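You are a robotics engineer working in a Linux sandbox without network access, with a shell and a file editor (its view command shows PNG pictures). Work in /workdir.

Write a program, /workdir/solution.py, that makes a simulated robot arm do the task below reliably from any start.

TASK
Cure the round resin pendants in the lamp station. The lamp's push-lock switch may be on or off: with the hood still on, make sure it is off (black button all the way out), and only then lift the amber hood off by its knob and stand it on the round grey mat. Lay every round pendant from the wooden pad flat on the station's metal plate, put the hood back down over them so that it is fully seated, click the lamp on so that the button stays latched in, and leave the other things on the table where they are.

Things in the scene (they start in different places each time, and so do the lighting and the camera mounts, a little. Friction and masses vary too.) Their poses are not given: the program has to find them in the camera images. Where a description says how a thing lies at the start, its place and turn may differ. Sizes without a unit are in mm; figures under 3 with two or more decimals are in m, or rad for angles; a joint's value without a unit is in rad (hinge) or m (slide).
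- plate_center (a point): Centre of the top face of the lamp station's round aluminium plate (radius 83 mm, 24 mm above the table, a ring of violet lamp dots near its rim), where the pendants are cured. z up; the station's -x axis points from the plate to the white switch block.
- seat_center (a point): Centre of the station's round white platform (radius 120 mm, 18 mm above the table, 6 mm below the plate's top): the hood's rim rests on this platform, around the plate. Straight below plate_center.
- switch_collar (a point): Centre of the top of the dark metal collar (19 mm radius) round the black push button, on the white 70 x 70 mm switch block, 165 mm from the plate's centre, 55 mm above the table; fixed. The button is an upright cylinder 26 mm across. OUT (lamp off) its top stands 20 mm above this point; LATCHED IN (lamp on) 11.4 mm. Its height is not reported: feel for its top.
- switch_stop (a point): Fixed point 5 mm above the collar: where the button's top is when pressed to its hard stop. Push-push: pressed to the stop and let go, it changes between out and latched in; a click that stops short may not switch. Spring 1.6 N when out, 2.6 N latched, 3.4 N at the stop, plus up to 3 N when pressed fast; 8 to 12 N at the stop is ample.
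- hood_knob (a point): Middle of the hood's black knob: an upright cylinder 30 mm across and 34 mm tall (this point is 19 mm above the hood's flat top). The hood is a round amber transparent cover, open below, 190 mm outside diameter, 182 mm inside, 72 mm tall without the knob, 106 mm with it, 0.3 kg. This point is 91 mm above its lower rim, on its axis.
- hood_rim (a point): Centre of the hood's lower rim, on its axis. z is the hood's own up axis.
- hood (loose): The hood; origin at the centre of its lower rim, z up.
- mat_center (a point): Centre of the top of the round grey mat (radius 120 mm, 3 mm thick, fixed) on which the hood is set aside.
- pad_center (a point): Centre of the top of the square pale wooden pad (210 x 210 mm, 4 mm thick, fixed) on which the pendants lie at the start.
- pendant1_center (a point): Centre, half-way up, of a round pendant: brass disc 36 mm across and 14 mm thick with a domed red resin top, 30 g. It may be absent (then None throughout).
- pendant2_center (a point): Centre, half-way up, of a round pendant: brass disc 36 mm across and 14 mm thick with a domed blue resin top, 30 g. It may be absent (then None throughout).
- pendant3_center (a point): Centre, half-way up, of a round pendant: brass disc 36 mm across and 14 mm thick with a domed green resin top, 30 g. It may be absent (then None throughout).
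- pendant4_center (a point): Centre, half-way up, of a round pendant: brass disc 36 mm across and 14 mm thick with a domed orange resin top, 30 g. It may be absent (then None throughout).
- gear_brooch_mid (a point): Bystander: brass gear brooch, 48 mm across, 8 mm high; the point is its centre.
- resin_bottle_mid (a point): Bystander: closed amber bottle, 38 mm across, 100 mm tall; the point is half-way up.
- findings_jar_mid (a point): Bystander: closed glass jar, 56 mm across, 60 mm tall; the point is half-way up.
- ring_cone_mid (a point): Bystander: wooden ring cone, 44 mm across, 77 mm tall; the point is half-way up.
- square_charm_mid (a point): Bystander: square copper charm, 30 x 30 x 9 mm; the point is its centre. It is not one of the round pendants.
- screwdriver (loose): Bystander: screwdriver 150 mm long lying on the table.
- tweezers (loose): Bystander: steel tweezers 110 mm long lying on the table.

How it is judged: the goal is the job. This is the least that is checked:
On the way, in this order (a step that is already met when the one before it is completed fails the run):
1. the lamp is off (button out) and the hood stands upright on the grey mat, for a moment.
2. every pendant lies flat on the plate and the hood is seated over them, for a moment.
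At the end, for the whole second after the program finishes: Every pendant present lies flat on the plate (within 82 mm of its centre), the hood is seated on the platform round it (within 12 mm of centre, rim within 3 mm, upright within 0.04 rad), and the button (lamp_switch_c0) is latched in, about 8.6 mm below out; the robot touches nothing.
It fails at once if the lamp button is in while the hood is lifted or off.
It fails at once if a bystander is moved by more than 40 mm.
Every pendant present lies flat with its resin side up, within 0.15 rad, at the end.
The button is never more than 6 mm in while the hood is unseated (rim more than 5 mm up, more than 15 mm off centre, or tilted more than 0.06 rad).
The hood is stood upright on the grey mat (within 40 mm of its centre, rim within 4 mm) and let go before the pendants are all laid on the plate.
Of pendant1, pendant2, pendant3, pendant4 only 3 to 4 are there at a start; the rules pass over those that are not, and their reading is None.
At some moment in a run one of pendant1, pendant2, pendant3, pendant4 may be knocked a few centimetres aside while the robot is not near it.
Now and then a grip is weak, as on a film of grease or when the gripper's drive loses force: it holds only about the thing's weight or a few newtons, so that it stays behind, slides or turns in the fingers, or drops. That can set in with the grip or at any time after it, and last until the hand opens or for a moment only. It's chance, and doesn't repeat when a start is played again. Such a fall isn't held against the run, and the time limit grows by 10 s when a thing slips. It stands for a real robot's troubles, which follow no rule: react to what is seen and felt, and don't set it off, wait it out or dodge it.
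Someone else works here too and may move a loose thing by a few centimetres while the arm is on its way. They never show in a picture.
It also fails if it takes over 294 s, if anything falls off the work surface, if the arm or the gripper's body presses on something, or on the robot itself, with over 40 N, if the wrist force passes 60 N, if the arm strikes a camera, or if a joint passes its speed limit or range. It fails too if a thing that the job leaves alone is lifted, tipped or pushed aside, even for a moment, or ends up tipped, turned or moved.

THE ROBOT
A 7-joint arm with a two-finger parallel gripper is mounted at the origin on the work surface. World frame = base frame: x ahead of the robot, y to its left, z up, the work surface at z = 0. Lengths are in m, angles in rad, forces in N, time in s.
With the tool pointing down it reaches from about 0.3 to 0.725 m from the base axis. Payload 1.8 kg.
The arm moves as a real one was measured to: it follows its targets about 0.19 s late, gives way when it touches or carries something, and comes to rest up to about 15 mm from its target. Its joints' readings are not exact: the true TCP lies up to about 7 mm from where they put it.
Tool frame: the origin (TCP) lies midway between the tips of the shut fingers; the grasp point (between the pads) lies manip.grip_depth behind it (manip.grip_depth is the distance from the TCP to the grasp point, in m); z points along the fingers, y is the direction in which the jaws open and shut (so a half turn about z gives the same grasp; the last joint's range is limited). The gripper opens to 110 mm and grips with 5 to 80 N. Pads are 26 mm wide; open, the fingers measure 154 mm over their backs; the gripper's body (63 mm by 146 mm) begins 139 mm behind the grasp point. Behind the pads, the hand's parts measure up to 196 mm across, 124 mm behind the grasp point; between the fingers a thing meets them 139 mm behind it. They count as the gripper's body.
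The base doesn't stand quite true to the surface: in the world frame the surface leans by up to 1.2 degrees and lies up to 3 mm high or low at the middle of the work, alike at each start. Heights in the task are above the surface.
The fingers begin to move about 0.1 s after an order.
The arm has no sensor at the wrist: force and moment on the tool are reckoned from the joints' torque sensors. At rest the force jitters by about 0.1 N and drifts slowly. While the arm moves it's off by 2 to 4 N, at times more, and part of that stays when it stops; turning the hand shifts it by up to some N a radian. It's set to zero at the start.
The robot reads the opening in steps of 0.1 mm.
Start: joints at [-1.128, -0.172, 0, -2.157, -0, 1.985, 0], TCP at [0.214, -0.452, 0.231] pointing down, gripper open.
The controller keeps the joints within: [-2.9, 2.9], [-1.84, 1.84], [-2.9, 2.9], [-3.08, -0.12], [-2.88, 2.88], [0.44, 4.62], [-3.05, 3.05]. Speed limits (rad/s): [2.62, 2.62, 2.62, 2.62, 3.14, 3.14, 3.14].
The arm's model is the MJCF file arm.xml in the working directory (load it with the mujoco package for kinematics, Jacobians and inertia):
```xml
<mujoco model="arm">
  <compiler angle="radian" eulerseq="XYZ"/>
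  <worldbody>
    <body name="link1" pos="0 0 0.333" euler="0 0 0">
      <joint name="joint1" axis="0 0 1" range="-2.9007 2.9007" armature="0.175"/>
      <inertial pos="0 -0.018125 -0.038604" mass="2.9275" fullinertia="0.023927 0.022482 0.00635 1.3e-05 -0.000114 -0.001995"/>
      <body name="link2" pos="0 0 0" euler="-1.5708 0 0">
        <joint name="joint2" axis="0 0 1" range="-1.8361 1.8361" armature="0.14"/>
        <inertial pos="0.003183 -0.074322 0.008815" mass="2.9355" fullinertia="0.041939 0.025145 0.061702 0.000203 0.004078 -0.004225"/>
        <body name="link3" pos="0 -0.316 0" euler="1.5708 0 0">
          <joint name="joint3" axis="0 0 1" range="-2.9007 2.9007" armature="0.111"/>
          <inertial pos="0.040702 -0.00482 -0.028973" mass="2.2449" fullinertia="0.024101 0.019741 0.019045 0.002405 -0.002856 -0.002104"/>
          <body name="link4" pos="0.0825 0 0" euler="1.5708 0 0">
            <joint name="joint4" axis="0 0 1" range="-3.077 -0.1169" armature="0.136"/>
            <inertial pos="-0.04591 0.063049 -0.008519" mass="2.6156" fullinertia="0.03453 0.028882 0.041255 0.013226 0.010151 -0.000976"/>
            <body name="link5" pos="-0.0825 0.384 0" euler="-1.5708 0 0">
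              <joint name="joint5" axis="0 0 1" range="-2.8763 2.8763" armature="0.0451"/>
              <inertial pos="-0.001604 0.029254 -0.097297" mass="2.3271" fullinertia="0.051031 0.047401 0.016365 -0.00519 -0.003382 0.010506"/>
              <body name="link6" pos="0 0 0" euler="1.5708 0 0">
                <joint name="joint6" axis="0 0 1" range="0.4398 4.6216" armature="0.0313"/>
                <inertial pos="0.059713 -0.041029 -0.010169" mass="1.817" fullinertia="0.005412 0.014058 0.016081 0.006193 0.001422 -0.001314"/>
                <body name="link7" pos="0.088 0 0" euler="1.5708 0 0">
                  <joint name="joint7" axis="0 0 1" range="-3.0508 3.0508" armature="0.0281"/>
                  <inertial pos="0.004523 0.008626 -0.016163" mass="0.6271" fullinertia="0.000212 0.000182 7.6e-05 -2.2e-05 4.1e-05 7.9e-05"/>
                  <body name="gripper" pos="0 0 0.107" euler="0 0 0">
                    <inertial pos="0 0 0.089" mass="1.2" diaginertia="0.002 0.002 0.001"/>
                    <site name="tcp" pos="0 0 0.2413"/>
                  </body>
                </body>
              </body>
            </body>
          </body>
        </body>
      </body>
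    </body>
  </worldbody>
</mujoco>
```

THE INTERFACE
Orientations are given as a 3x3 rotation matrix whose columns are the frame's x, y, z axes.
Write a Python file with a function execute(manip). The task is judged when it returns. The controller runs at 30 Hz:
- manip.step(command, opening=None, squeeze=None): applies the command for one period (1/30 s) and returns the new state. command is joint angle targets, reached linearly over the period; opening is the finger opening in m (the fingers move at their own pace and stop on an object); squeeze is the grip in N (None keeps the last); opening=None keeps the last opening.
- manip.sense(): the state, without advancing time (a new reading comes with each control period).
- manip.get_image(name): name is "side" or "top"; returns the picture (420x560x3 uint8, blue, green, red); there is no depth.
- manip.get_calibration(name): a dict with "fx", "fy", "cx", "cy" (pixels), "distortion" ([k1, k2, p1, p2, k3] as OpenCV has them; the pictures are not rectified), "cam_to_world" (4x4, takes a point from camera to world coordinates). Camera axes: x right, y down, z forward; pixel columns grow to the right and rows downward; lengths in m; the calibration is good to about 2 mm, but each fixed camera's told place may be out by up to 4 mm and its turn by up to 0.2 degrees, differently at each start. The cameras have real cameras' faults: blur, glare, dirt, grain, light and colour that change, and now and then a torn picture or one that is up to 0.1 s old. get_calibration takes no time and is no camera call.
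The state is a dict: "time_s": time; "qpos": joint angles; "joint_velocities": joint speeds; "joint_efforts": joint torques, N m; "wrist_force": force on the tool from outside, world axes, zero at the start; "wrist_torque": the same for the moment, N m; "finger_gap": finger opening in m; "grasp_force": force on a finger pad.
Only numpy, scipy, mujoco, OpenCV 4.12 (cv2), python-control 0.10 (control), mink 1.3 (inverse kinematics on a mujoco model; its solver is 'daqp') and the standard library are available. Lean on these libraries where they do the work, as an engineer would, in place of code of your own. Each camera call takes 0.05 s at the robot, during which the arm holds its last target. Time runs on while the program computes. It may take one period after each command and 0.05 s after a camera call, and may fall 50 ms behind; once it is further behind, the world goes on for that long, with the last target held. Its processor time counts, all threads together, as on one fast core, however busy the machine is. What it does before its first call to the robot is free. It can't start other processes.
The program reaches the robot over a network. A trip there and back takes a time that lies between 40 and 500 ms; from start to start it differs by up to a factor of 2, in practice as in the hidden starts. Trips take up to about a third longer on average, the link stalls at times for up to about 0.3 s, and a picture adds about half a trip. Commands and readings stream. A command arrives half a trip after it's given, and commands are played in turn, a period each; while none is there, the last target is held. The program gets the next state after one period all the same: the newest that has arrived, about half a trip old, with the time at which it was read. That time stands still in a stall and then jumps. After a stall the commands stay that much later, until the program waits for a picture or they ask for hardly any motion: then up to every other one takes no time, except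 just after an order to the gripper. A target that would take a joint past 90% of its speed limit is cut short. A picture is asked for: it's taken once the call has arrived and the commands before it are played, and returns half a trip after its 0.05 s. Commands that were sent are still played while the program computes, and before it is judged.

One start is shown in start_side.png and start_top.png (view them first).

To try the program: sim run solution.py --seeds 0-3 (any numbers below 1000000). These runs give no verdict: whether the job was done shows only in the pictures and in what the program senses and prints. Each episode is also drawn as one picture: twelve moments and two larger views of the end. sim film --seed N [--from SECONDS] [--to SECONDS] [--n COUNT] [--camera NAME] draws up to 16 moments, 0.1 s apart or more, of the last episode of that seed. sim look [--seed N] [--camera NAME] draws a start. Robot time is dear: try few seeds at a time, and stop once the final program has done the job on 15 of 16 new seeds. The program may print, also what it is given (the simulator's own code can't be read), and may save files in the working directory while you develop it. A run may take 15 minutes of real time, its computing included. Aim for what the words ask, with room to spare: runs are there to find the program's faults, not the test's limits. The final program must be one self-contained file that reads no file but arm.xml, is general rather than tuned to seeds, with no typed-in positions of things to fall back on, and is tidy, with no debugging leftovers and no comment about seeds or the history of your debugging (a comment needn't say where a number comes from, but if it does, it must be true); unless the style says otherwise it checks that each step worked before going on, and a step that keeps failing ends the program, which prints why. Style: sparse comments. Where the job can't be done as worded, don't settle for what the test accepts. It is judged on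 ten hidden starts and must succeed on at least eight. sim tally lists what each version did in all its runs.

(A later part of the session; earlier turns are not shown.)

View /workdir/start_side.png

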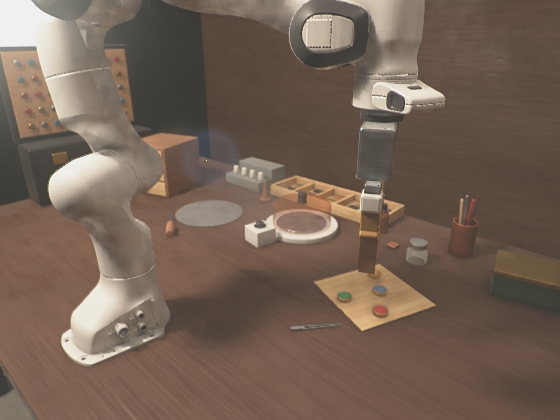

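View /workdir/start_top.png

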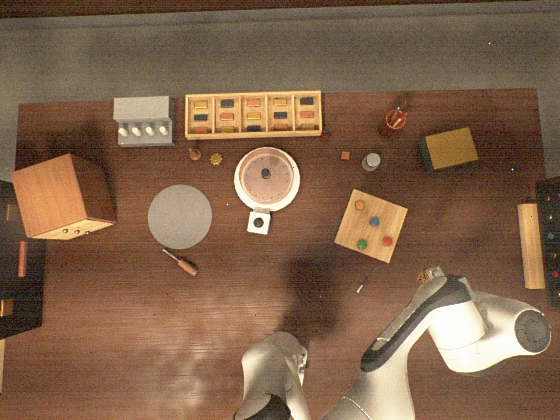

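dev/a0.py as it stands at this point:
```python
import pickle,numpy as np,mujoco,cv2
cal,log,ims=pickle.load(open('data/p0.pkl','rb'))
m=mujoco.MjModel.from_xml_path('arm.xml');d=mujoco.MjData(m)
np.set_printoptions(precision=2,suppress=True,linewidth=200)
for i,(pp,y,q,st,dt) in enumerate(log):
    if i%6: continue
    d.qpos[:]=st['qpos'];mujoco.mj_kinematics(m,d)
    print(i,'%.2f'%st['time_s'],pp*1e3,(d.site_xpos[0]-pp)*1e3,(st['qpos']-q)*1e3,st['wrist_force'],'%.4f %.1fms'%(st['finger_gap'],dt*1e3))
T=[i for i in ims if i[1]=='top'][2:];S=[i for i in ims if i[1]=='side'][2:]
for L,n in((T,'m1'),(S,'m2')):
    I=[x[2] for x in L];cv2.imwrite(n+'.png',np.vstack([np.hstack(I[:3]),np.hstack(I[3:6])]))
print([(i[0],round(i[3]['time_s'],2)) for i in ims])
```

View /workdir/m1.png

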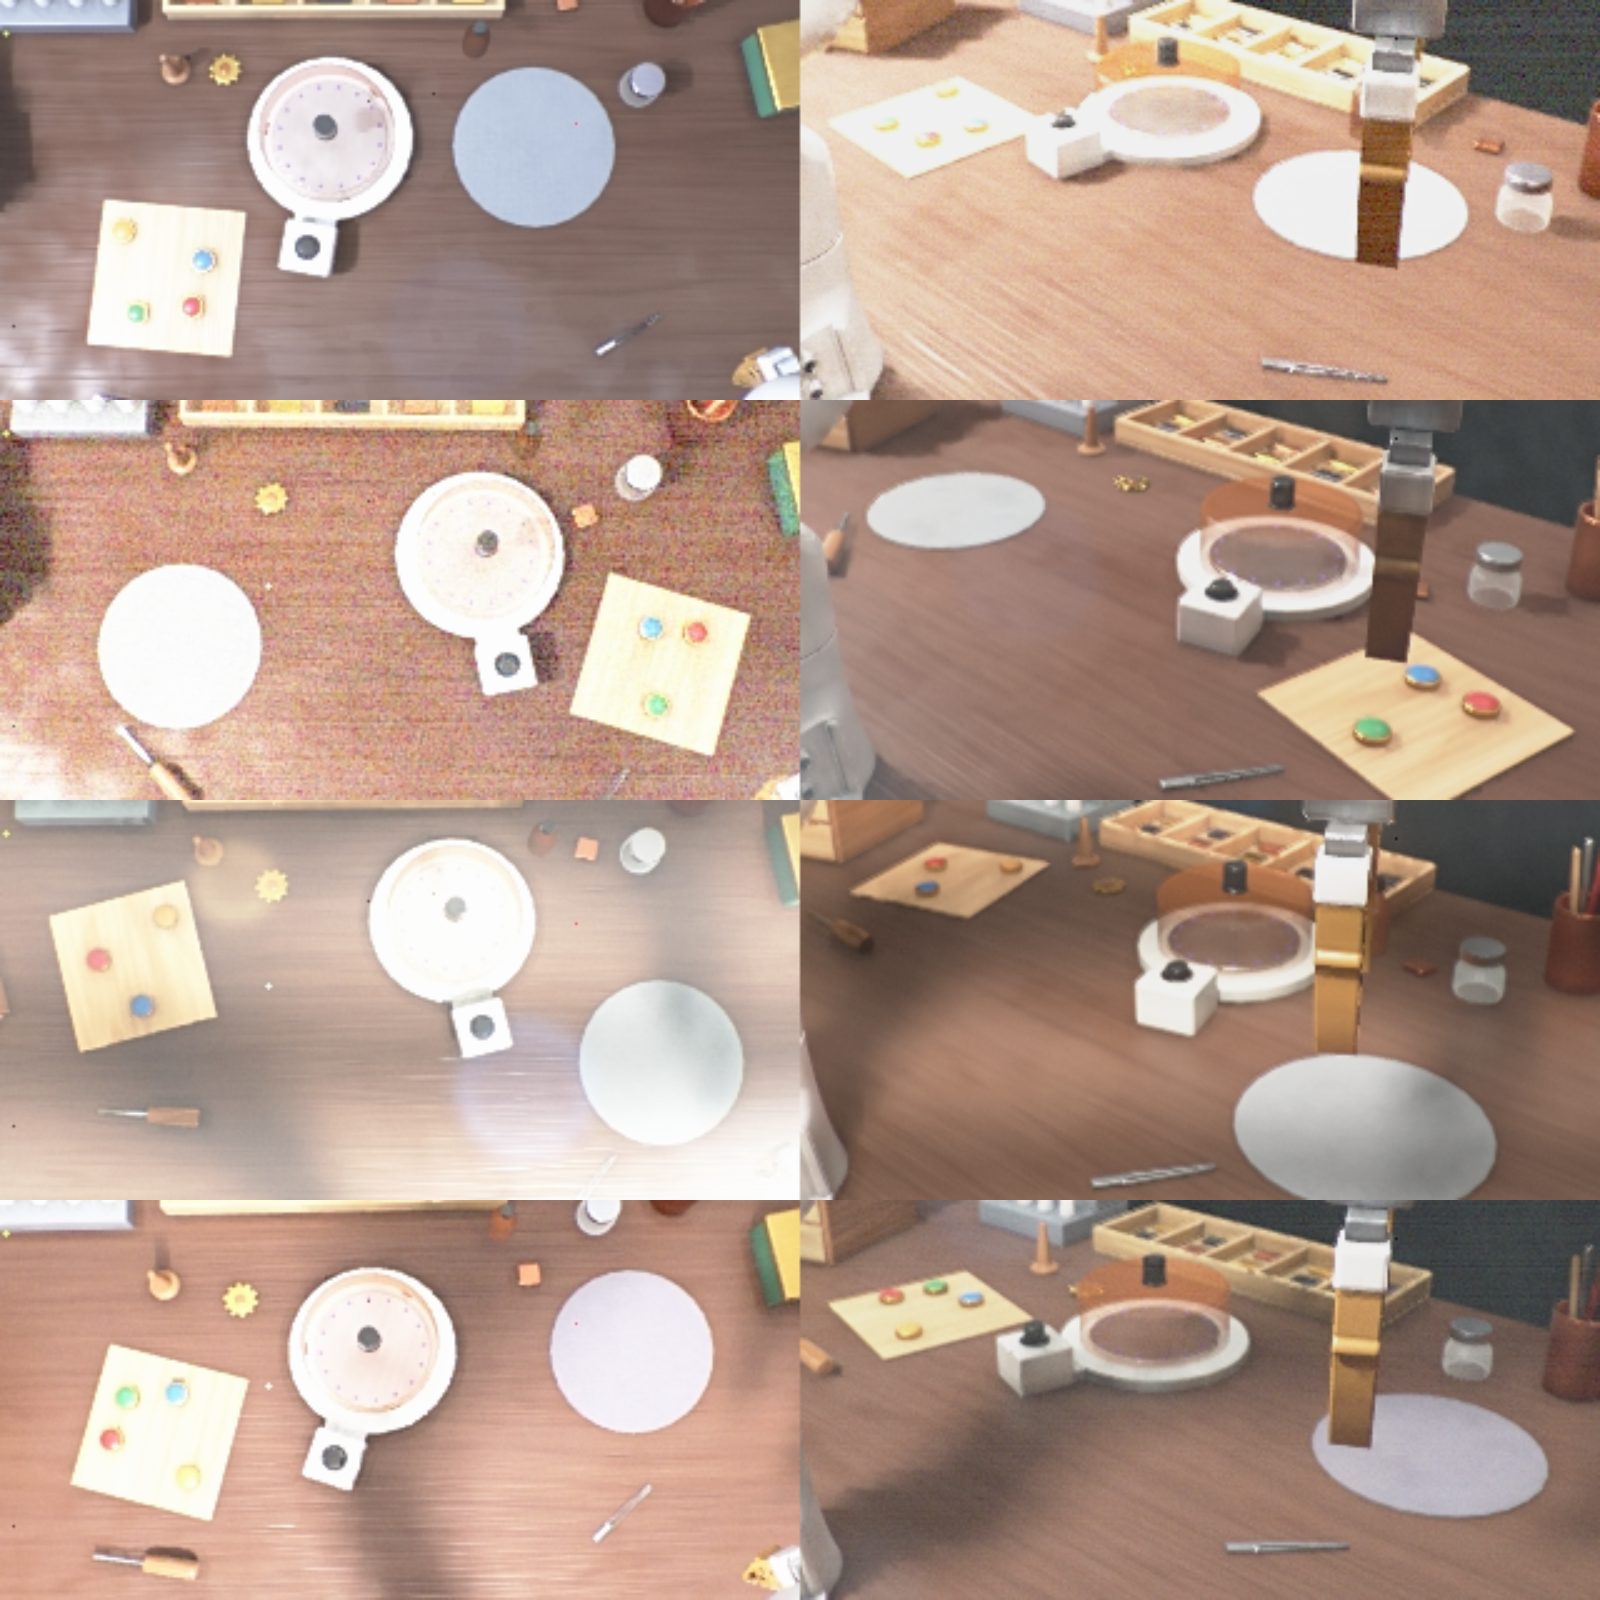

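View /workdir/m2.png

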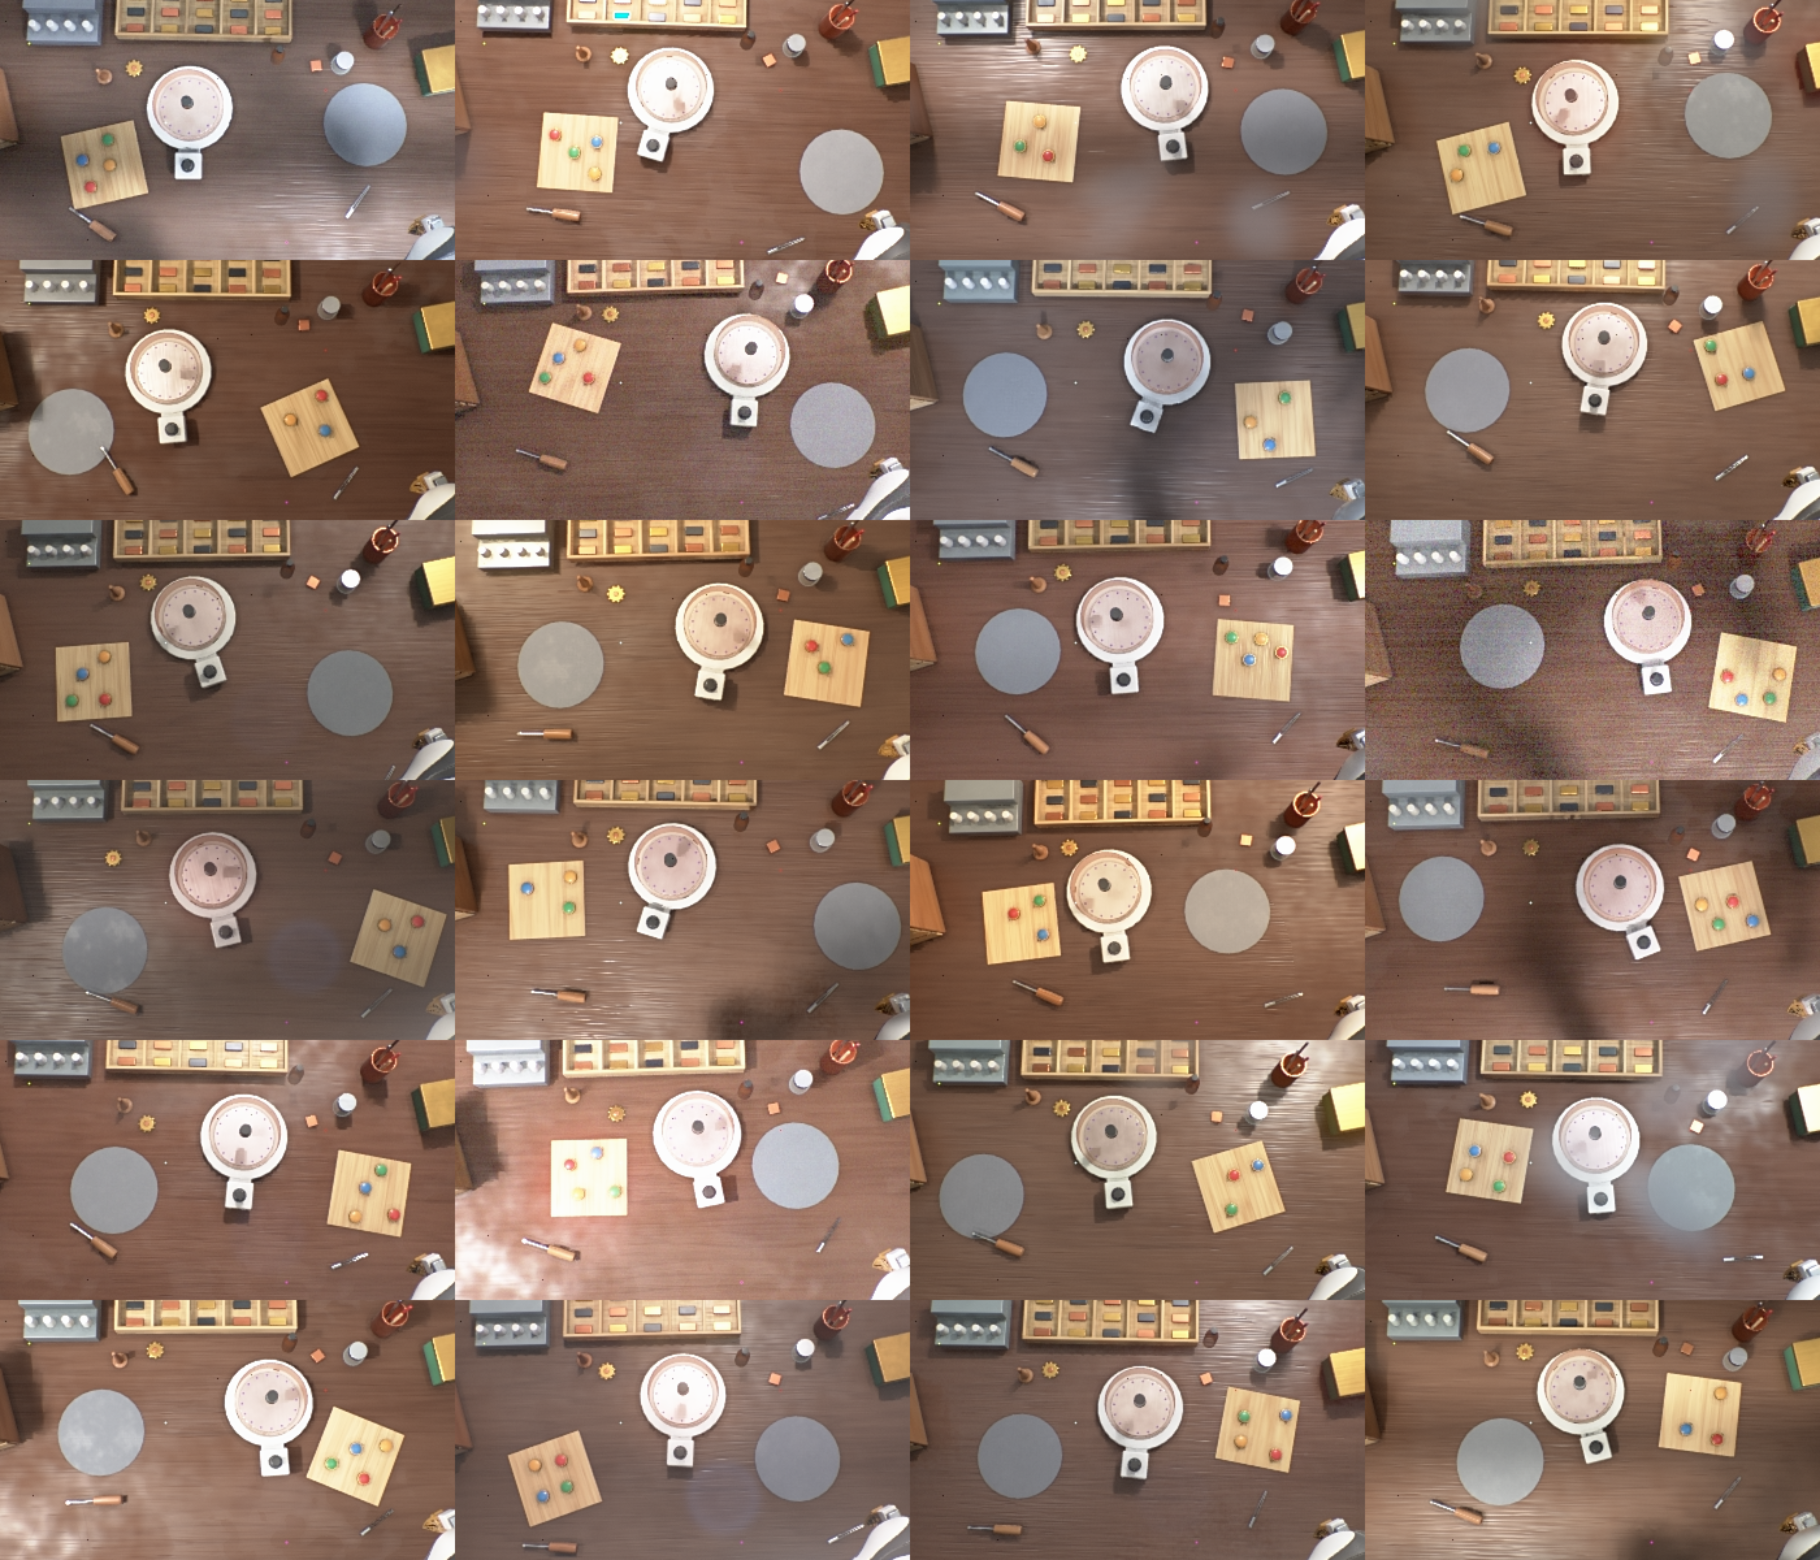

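```bash
cd /workdir; cat > dev/head.py <<'E'
"""Cure the resin pendants: lamp off, hood to the mat, pendants to the plate, hood back, lamp on."""
from collections import deque
from dataclasses import dataclass

import cv2
import mink
import mujoco
import numpy as np
from scipy import ndimage, optimize

cv2.setNumThreads(1)

# Dimensions in m; heights are above the table.
MAT_R, MAT_Z = 0.120, 0.003
PAD_SIDE, PAD_Z = 0.210, 0.004
SEAT_R, SEAT_Z = 0.120, 0.018
PLATE_R, PLATE_Z = 0.083, 0.024
SWITCH_DIST, BLOCK_SIDE = 0.165, 0.070
COLLAR_R, COLLAR_Z = 0.019, 0.055
BUTTON_D, BUTTON_OUT, BUTTON_IN, BUTTON_STOP = 0.026, 0.020, 0.0114, 0.005
HOOD_R, HOOD_H, HOOD_WEIGHT = 0.095, 0.072, 2.9
KNOB_D, KNOB_H = 0.030, 0.034
PENDANT_D, PENDANT_H = 0.036, 0.014
FINGER_WIDTH = 0.026


class Failure(Exception):
    pass


def unit(angle):
    return np.array([np.cos(angle), np.sin(angle)])


def bearing(v):
    return np.arctan2(v[1], v[0])


def dist(a, b):
    return np.linalg.norm(np.subtract(a, b), axis=-1)


def nearest_on_segment(p, a, b):
    u = np.clip((p - a) @ (b - a) / max((b - a) @ (b - a), 1e-9), 0, 1)
    return a + np.multiply.outer(u, b - a)

E
cat > dev/vis.py <<'E'

# ---------------------------------------------------------------- vision

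CELL = 0.002
GRID = np.stack(np.meshgrid(np.arange(0.16, 0.82, CELL), np.arange(-0.62, 0.62, CELL), indexing="ij"), -1)


def blur(plan, sigma):
    return cv2.GaussianBlur(plan, (0, 0), sigma / CELL)


def sample(plan, xy):
    cells = np.moveaxis((np.asarray(xy) - GRID[0, 0]) / CELL, -1, 0)
    return ndimage.map_coordinates(plan, cells.reshape(2, -1), order=1, mode="nearest").reshape(cells.shape[1:])


def peaks(score, count, spacing, where=True):
    """The highest local maxima of a map over GRID, as (xy, value), finer than a cell."""
    left = np.where((score == cv2.dilate(score, np.ones((3, 3)))) & where, score, -np.inf)[1:-1, 1:-1]
    cells = np.argwhere(left > 0) + 1
    found = []
    for i, j in cells[np.argsort(-score[tuple(cells.T)])]:
        if any(dist(GRID[i, j], xy) < spacing for xy, _ in found):
            continue
        shift = [0.5 * (a - c) / min(a - 2 * b + c, -1e-9) for a, b, c in (score[i - 1:i + 2, j], score[i, j - 1:j + 2])]
        found.append((GRID[i, j] + CELL * np.array(shift), float(score[i, j])))
        if len(found) == count:
            break
    return found


def kernel_grid(reach):
    n = int(reach / CELL) + 4
    return np.mgrid[-n:n + 1, -n:n + 1].astype(np.float32) * CELL


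def ring_mean(plan, inner, outer):
    r = np.hypot(*kernel_grid(outer))
    weight = np.clip(np.minimum(outer - r, r - inner if inner else np.inf) / CELL + 0.5, 0, 1)
    return cv2.filter2D(plan, -1, weight / weight.sum())


class Plan:
    """A picture redrawn over GRID as if all in it lay at height z, with its edge directions."""

    def __init__(self, picture, calibration, z):
        c = calibration
        camera = np.array([[c["fx"], 0, c["cx"]], [0, c["fy"], c["cy"]], [0, 0, 1]])
        cell_to_world = np.array([[0, CELL, GRID[0, 0, 0]], [CELL, 0, GRID[0, 0, 1]], [0, 0, z], [0, 0, 1]])
        cell_to_ray = np.linalg.inv(c["cam_to_world"])[:3] @ cell_to_world
        maps = cv2.initUndistortRectifyMap(camera, np.asarray(c["distortion"]), np.linalg.inv(cell_to_ray),
                                           np.eye(3), GRID.shape[1::-1], cv2.CV_32FC1)
        self.colour = cv2.remap(picture, *maps, cv2.INTER_CUBIC, borderMode=cv2.BORDER_REPLICATE)
        self.grey = self.colour.mean(2)
        smooth = blur(self.colour, 0.002)
        gx, gy = cv2.Sobel(smooth, -1, 0, 1, scale=1 / 8), cv2.Sobel(smooth, -1, 1, 0, scale=1 / 8)
        power = (gx * gx + gy * gy).sum(2)
        floor = 3 * np.median(power) + 3
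        self.edges = power / (power + 5 * floor)
        self.cos2 = (gx * gx - gy * gy).sum(2) / (power + floor)
        self.sin2 = (2 * gx * gy).sum(2) / (power + floor)

    def outline(self, distance, normal):
        """How well the edges follow an outline placed at each cell: 1 at best, 0 by chance."""
        weight = np.exp(-0.5 * (distance / 0.0015) ** 2)
        weight /= weight.sum()
        return (cv2.filter2D(self.cos2, -1, weight * np.cos(2 * normal))
                + cv2.filter2D(self.sin2, -1, weight * np.sin(2 * normal)))

    def circles(self, radius):
        x, y = kernel_grid(radius)
        return self.outline(np.hypot(x, y) - radius, np.arctan2(y, x))

    def squares(self, side, turn):
        x, y = kernel_grid(side * 0.71)
        u, v = np.abs(x * np.cos(turn) + y * np.sin(turn)), np.abs(y * np.cos(turn) - x * np.sin(turn))
        return self.outline(np.maximum(u, v) - side / 2, turn + np.where(u > v, 0, np.pi / 2))

    def dark_spots(self, radius):
        inside, around = ring_mean(self.grey, 0, radius), ring_mean(self.grey, radius + 0.004, radius + 0.012)
        return (around - inside) / (around + 10)

    def fit_disc(self, centre, radius):
        """Refine the centre of a bright disc on its steepest edge points."""
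        rays = unit(np.linspace(0, 2 * np.pi, 120, endpoint=False)).T
        radii = radius + np.linspace(-0.008, 0.008, 65)
        profile = sample(blur(self.grey, 0.002), centre + rays[:, None] * radii[:, None])
        slope = ndimage.gaussian_filter1d(profile, 4, axis=1, order=1)
        points = centre + rays * radii[slope.argmin(1), None]
        fit = optimize.least_squares(lambda p: dist(points, p[:2]) - p[2], [*centre, radius],
                                     loss="cauchy", f_scale=0.001)
        return fit.x[:2]


@dataclass
class Layout:
    seat: np.ndarray
    switch: np.ndarray
    mat: np.ndarray
    pad: np.ndarray
    pad_turn: float

    def off_pad(self, xy):
        axes = np.array([unit(self.pad_turn), unit(self.pad_turn + np.pi / 2)])
        return np.abs((xy - self.pad) @ axes.T).max(-1) - PAD_SIDE / 2


def find_layout(plan_at):
    table, platform, collar = plan_at(PAD_Z), plan_at(SEAT_Z), plan_at(COLLAR_Z)
    discs = peaks(platform.circles(SEAT_R), 2, 1.8 * SEAT_R)
    if len(discs) < 2 or discs[1][1] < 0.3:
        return None

    # The station is the disc with the dark switch beside it.
    dark = collar.dark_spots(COLLAR_R - 0.002)
    switch_score = dark * np.maximum(collar.circles(COLLAR_R), 0)
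    options = [(value, i, xy) for i, (disc, _) in enumerate(discs)
               for xy, value in peaks(switch_score, 1, 0, np.abs(dist(GRID, disc) - SWITCH_DIST) < 0.012)]
    value, station, switch = max(options, key=lambda o: o[0], default=(0, 0, None))
    if value < 0.08:
        return None
    switch = peaks(dark, 1, 0, dist(GRID, switch) < 0.01)[0][0]
    seat = platform.fit_disc(discs[station][0], SEAT_R)
    mat = table.fit_disc(discs[1 - station][0], MAT_R)

    free = (dist(GRID, seat) > 0.2) & (dist(GRID, mat) > 0.2)
    options = [(value, turn, xy) for turn in np.radians(np.arange(0, 90, 3))
               for xy, value in peaks(table.squares(PAD_SIDE, turn), 1, 0, free)]
    value, turn, pad = max(options, key=lambda o: o[0], default=(0, 0, None))
    print('   layout', np.round([discs[0][1], discs[1][1], sample(switch_score, switch), value, dist(seat, switch)], 3))
    return Layout(seat, switch, mat, pad, turn) if value > 0.3 else None


def round_things(plan, where):
    """Pendant-sized discs as (xy, score, tint of the top)."""
    score = (plan.circles(PENDANT_D / 2) + plan.circles(0.4 * PENDANT_D)) / 2
    top = ring_mean(plan.colour, 0, 0.010)
    found = []
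    for xy, value in peaks(score, 10, 0.8 * PENDANT_D, where):
        colour = np.array([sample(top[..., k], xy) for k in range(3)])
        found.append((xy, value, (colour - colour.mean()) / (colour.mean() + 10)))
    return found
E
cat > dev/tv.py <<'E'
exec(open('dev/head.py').read()+open('dev/vis.py').read())
import pickle,glob,time,sys
cal=pickle.load(open('data/p0.pkl','rb'))[0]
np.set_printoptions(precision=3,suppress=True,linewidth=200)
out=[]
for s in range(len(glob.glob('data/top/*'))):
    im=cv2.imread(f'data/top/{s}.png').astype('f4');t=time.time()
    pa=lambda z:Plan(im,cal['top'],z)
    L=find_layout(pa)
    if L is None: print(s,'FAIL');continue
    P=pa(.016);R=round_things(P,L.off_pad(GRID)<-.012)
    print(s,'%.2fs'%(time.time()-t),L.seat,L.mat,L.pad,np.array([r[1] for r in R[:6]]))
    v=P.colour.clip(0,255).astype('u1').copy()
    px=lambda p:tuple(int(k) for k in ((p-GRID[0,0])/CELL).round()[::-1])
    for p,r in((L.seat,60),(L.mat,60),(L.switch,12),(L.pad,3)): cv2.circle(v,px(p),r,(255,0,255),1)
    for r in R:
        if r[1]>.2: cv2.circle(v,px(r[0]),12,(0,0,0),1)
    out.append(v[::-1,::-1][40:280,50:570])
for k in range(0,len(out),28):
    I=out[k:k+28];I+=[I[0]*0]*(-len(I)%4)
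    cv2.imwrite(f'm{k//28+1}.png',np.vstack([np.hstack(I[i:i+4]) for i in range(0,len(I),4)]))
E
python3 dev/tv.py | paste - -
```

```text
   layout [0.958 0.955 0.499 0.961 0.164]	0 2.38s [0.555 0.068] [0.529 0.408] [ 0.428 -0.367] [0.846 0.784 0.744 0.416 0.378 0.331]
   layout [0.928 0.761 0.449 0.751 0.167]	1 2.15s [0.569 0.078] [ 0.381 -0.37 ] [0.473 0.397] [0.815 0.754 0.712 0.687 0.36  0.314]
   layout [0.895 0.553 0.581 0.839 0.168]	2 2.59s [0.571 0.096] [0.569 0.417] [ 0.58  -0.315] [0.776 0.676 0.653 0.549 0.355 0.329]
   layout [0.953 0.823 0.59  0.948 0.167]	3 2.01s [0.626 0.029] [ 0.488 -0.4  ] [0.461 0.253] [0.792 0.687 0.667 0.341 0.309 0.305]
   layout [0.911 0.867 0.604 0.938 0.162]	4 1.92s [ 0.556 -0.006] [0.548 0.319] [ 0.384 -0.373] [0.866 0.743 0.741 0.354 0.348 0.334]
   layout [0.927 0.87  0.463 0.94  0.163]	5 1.98s [0.598 0.096] [ 0.591 -0.2  ] [0.394 0.329] [0.706 0.691 0.614 0.55  0.389 0.33 ]
   layout [0.92  0.89  0.6   0.929 0.166]	6 2.09s [ 0.558 -0.037] [0.488 0.454] [ 0.425 -0.306] [0.745 0.658 0.657 0.328 0.284 0.284]
   layout [0.942 0.924 0.586 0.95  0.166]	7 2.06s [0.577 0.121] [0.414 0.422] [ 0.487 -0.232] [0.818 0.713 0.711 0.649 0.361 0.337]
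   layout [0.921 0.908 0.62  0.888 0.163]	8 2.03s [0.609 0.075] [0.432 0.358] [ 0.541 -0.281] [0.837 0.757 0.714 0.686 0.355 0.343]
   layout [0.833 0.791 0.352 0.819 0.164]	9 1.96s [ 0.576 -0.12 ] [0.44  0.312] [ 0.422 -0.381] [0.551 0.545 0.461 0.305 0.304 0.247]
   layout [0.944 0.759 0.536 0.949 0.163]	10 2.01s [ 0.614 -0.051] [0.426 0.247] [ 0.407 -0.338] [0.818 0.793 0.759 0.502 0.366 0.328]
   layout [0.931 0.669 0.326 0.937 0.164]	11 1.87s [ 0.626 -0.08 ] [ 0.424 -0.382] [0.557 0.388] [0.894 0.779 0.646 0.378 0.321 0.284]
   layout [0.957 0.897 0.536 0.864 0.168]	12 1.90s [ 0.621 -0.077] [0.493 0.342] [ 0.425 -0.422] [0.818 0.765 0.619 0.477 0.303 0.3  ]
   layout [0.911 0.694 0.571 0.913 0.167]	13 1.92s [ 0.611 -0.031] [0.412 0.247] [ 0.538 -0.326] [0.756 0.68  0.606 0.333 0.305 0.303]
   layout [0.932 0.855 0.613 0.896 0.168]	14 1.93s [ 0.578 -0.046] [ 0.445 -0.361] [0.529 0.282] [0.698 0.694 0.66  0.303 0.291 0.275]
   layout [0.925 0.91  0.579 0.929 0.165]	15 2.27s [0.558 0.026] [0.459 0.353] [ 0.536 -0.252] [0.816 0.659 0.579 0.574 0.336 0.335]
   layout [0.91  0.883 0.564 0.89  0.166]	16 2.29s [ 0.599 -0.158] [0.522 0.225] [ 0.442 -0.45 ] [0.62  0.554 0.358 0.336 0.314 0.193]
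   layout [0.875 0.531 0.566 0.911 0.163]	17 2.01s [ 0.57  -0.149] [ 0.479 -0.418] [0.544 0.284] [0.786 0.651 0.466 0.292 0.282 0.27 ]
   layout [0.915 0.893 0.437 0.881 0.166]	18 1.92s [0.581 0.034] [ 0.585 -0.343] [0.46  0.342] [0.735 0.707 0.694 0.47  0.328 0.285]
   layout [0.946 0.918 0.597 0.889 0.164]	19 2.28s [0.55  0.057] [0.501 0.382] [ 0.408 -0.242] [0.732 0.716 0.701 0.512 0.39  0.374]
   layout [0.937 0.528 0.6   0.89  0.162]	20 2.24s [0.569 0.117] [ 0.529 -0.369] [0.409 0.354] [0.825 0.787 0.718 0.712 0.325 0.3  ]
   layout [0.925 0.615 0.501 0.962 0.166]	21 2.08s [0.621 0.046] [ 0.4   -0.425] [0.444 0.303] [0.758 0.654 0.631 0.58  0.373 0.344]
   layout [0.966 0.901 0.573 0.932 0.168]	22 2.33s [ 0.626 -0.063] [ 0.51  -0.395] [0.475 0.286] [0.723 0.665 0.401 0.353 0.332 0.32 ]
   layout [0.948 0.898 0.558 0.962 0.167]	23 2.36s [0.586 0.06 ] [ 0.556 -0.367] [0.401 0.32 ] [0.853 0.814 0.714 0.404 0.349 0.321]
   layout [0.911 0.899 0.573 0.942 0.164]	24 1.97s [0.559 0.177] [0.389 0.447] [ 0.409 -0.216] [0.876 0.817 0.775 0.399 0.345 0.341]
   layout [0.869 0.62  0.551 0.915 0.164]	25 2.24s [ 0.607 -0.166] [ 0.417 -0.403] [0.57  0.316] [0.796 0.755 0.64  0.604 0.35  0.303]
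   layout [0.953 0.916 0.576 0.965 0.166]	26 2.05s [ 0.589 -0.07 ] [0.493 0.384] [ 0.432 -0.369] [0.825 0.755 0.713 0.339 0.332 0.322]
   layout [0.908 0.906 0.592 0.87  0.165]	27 2.26s [ 0.638 -0.021] [0.506 0.364] [ 0.584 -0.398] [0.835 0.634 0.628 0.32  0.32  0.316]
   layout [0.887 0.617 0.572 0.921 0.164]	28 2.30s [0.599 0.108] [ 0.395 -0.327] [0.417 0.385] [0.829 0.807 0.762 0.75  0.374 0.342]
   layout [0.951 0.939 0.609 0.952 0.168]	29 2.56s [ 0.576 -0.09 ] [0.466 0.352] [ 0.478 -0.389] [0.841 0.835 0.772 0.334 0.318 0.312]
   layout [0.964 0.923 0.631 0.91  0.169]	30 2.38s [0.591 0.061] [0.503 0.348] [ 0.486 -0.31 ] [0.768 0.754 0.667 0.443 0.368 0.35 ]
   layout [0.888 0.783 0.49  0.812 0.163]	31 2.35s [ 0.589 -0.141] [0.518 0.265] [ 0.44  -0.433] [0.715 0.667 0.568 0.506 0.315 0.28 ]
   layout [0.963 0.655 0.511 0.896 0.168]	32 2.70s [0.607 0.054] [0.394 0.351] [ 0.437 -0.462] [0.866 0.821 0.808 0.369 0.346 0.344]
   layout [0.932 0.907 0.611 0.904 0.169]	33 2.32s [0.632 0.042] [ 0.471 -0.473] [0.534 0.395] [0.847 0.771 0.654 0.332 0.32  0.259]
   layout [0.875 0.744 0.569 0.901 0.162]	34 2.13s [0.561 0.091] [ 0.51  -0.238] [0.469 0.337] [0.811 0.799 0.762 0.347 0.314 0.288]
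   layout [0.967 0.932 0.586 0.927 0.166]	35 2.06s [ 0.573 -0.064] [0.538 0.439] [ 0.526 -0.355] [0.837 0.8   0.766 0.66  0.376 0.29 ]
   layout [0.967 0.939 0.559 0.914 0.168]	36 1.95s [ 0.603 -0.033] [0.451 0.328] [ 0.449 -0.382] [0.838 0.787 0.707 0.688 0.448 0.322]
   layout [0.96  0.85  0.448 0.899 0.168]	37 2.67s [ 0.61  -0.028] [ 0.526 -0.303] [0.486 0.273] [0.732 0.652 0.483 0.464 0.319 0.301]
   layout [0.901 0.835 0.625 0.887 0.164]	38 2.52s [0.6   0.078] [0.431 0.448] [ 0.467 -0.267] [0.723 0.697 0.667 0.366 0.341 0.32 ]
   layout [0.931 0.874 0.469 0.902 0.168]	39 2.63s [0.593 0.003] [ 0.464 -0.262] [0.534 0.301] [0.837 0.746 0.735 0.716 0.396 0.315]
   layout [0.957 0.897 0.508 0.95  0.167]	40 2.57s [ 0.586 -0.102] [0.5   0.367] [ 0.441 -0.343] [0.819 0.807 0.74  0.716 0.4   0.345]
   layout [0.901 0.645 0.539 0.955 0.164]	41 2.26s [0.606 0.011] [ 0.434 -0.306] [0.371 0.365] [0.854 0.825 0.808 0.741 0.372 0.328]
   layout [0.88  0.694 0.574 0.82  0.162]	42 2.31s [0.571 0.004] [0.434 0.339] [ 0.516 -0.324] [0.694 0.637 0.627 0.626 0.418 0.381]
   layout [0.949 0.943 0.653 0.944 0.167]	43 2.11s [0.617 0.046] [0.419 0.267] [ 0.557 -0.288] [0.861 0.771 0.749 0.344 0.336 0.326]
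   layout [0.975 0.942 0.599 0.948 0.169]	44 2.51s [ 0.538 -0.139] [0.398 0.321] [ 0.445 -0.41 ] [0.842 0.801 0.769 0.73  0.375 0.36 ]
   layout [0.942 0.918 0.422 0.908 0.166]	45 2.20s [ 0.632 -0.059] [0.55  0.206] [ 0.517 -0.403] [0.83  0.768 0.702 0.589 0.337 0.308]
   layout [0.934 0.738 0.593 0.936 0.165]	46 2.51s [0.597 0.014] [ 0.53  -0.293] [0.456 0.371] [0.833 0.815 0.607 0.327 0.319 0.312]
   layout [0.949 0.876 0.583 0.937 0.169]	47 2.70s [0.607 0.049] [ 0.407 -0.273] [0.542 0.414] [0.697 0.665 0.552 0.326 0.308 0.304]
   layout [0.941 0.92  0.593 0.933 0.167]	48 2.69s [0.608 0.022] [ 0.403 -0.374] [0.475 0.298] [0.772 0.639 0.573 0.471 0.394 0.319]
   layout [0.927 0.887 0.563 0.929 0.165]	49 2.51s [0.566 0.105] [0.394 0.331] [ 0.503 -0.291] [0.803 0.721 0.671 0.419 0.334 0.314]
   layout [0.915 0.823 0.58  0.952 0.163]	50 2.18s [0.62  0.014] [ 0.391 -0.457] [0.406 0.341] [0.86  0.855 0.765 0.375 0.329 0.302]
   layout [0.96  0.913 0.574 0.917 0.168]	51 2.33s [ 0.624 -0.077] [ 0.463 -0.349] [0.598 0.209] [0.789 0.672 0.63  0.341 0.325 0.309]
   layout [0.95  0.929 0.653 0.941 0.165]	52 2.34s [0.516 0.114] [0.389 0.404] [ 0.511 -0.35 ] [0.805 0.696 0.684 0.636 0.377 0.359]
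   layout [0.922 0.645 0.524 0.933 0.167]	53 2.05s [ 0.623 -0.077] [ 0.439 -0.309] [0.539 0.253] [0.739 0.675 0.632 0.338 0.331 0.321]
   layout [0.971 0.87  0.33  0.926 0.166]	54 2.04s [0.555 0.068] [0.496 0.403] [ 0.424 -0.366] [0.684 0.663 0.514 0.342 0.324 0.269]
   layout [0.965 0.942 0.572 0.897 0.163]	55 1.87s [0.606 0.058] [0.53  0.335] [ 0.442 -0.342] [0.801 0.761 0.759 0.755 0.361 0.328]
   layout [0.912 0.893 0.311 0.942 0.165]	56 1.95s [ 0.61  -0.007] [ 0.421 -0.245] [0.54  0.296] [0.636 0.575 0.574 0.343 0.323 0.306]
   layout [0.963 0.943 0.541 0.956 0.165]	57 2.08s [ 0.567 -0.043] [0.621 0.245] [ 0.402 -0.283] [0.849 0.785 0.778 0.68  0.349 0.329]
   layout [0.931 0.88  0.614 0.869 0.168]	58 2.56s [0.597 0.167] [ 0.426 -0.38 ] [0.502 0.41 ] [0.88  0.824 0.793 0.76  0.349 0.287]
   layout [0.906 0.821 0.544 0.885 0.165]	59 2.39s [0.587 0.107] [0.453 0.346] [ 0.529 -0.282] [0.864 0.736 0.727 0.713 0.348 0.315]
   layout [0.972 0.954 0.605 0.906 0.166]	60 2.45s [ 0.595 -0.106] [0.432 0.421] [ 0.545 -0.39 ] [0.797 0.716 0.62  0.422 0.365 0.3  ]
   layout [0.964 0.943 0.634 0.891 0.169]	61 2.60s [0.593 0.096] [ 0.392 -0.253] [0.499 0.372] [0.852 0.788 0.748 0.738 0.31  0.308]
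   layout [0.927 0.895 0.625 0.923 0.162]	62 2.75s [0.605 0.077] [0.427 0.378] [ 0.385 -0.356] [0.84  0.746 0.688 0.343 0.314 0.313]
   layout [0.941 0.901 0.602 0.916 0.168]	63 2.28s [ 0.618 -0.083] [0.444 0.224] [ 0.494 -0.424] [0.797 0.746 0.735 0.65  0.335 0.325]
   layout [0.909 0.868 0.489 0.9   0.167]	64 2.15s [ 0.625 -0.029] [ 0.402 -0.243] [0.408 0.274] [0.731 0.726 0.568 0.317 0.289 0.274]
   layout [0.889 0.74  0.635 0.875 0.169]	65 2.32s [ 0.595 -0.024] [0.506 0.4  ] [ 0.434 -0.423] [0.588 0.473 0.462 0.323 0.301 0.273]
   layout [0.929 0.822 0.621 0.946 0.163]	66 2.33s [0.563 0.101] [ 0.58 -0.25] [0.397 0.339] [0.884 0.86  0.788 0.788 0.355 0.325]
   layout [0.974 0.922 0.632 0.923 0.165]	67 2.12s [0.589 0.054] [0.494 0.349] [ 0.576 -0.301] [0.877 0.795 0.785 0.342 0.311 0.307]
```

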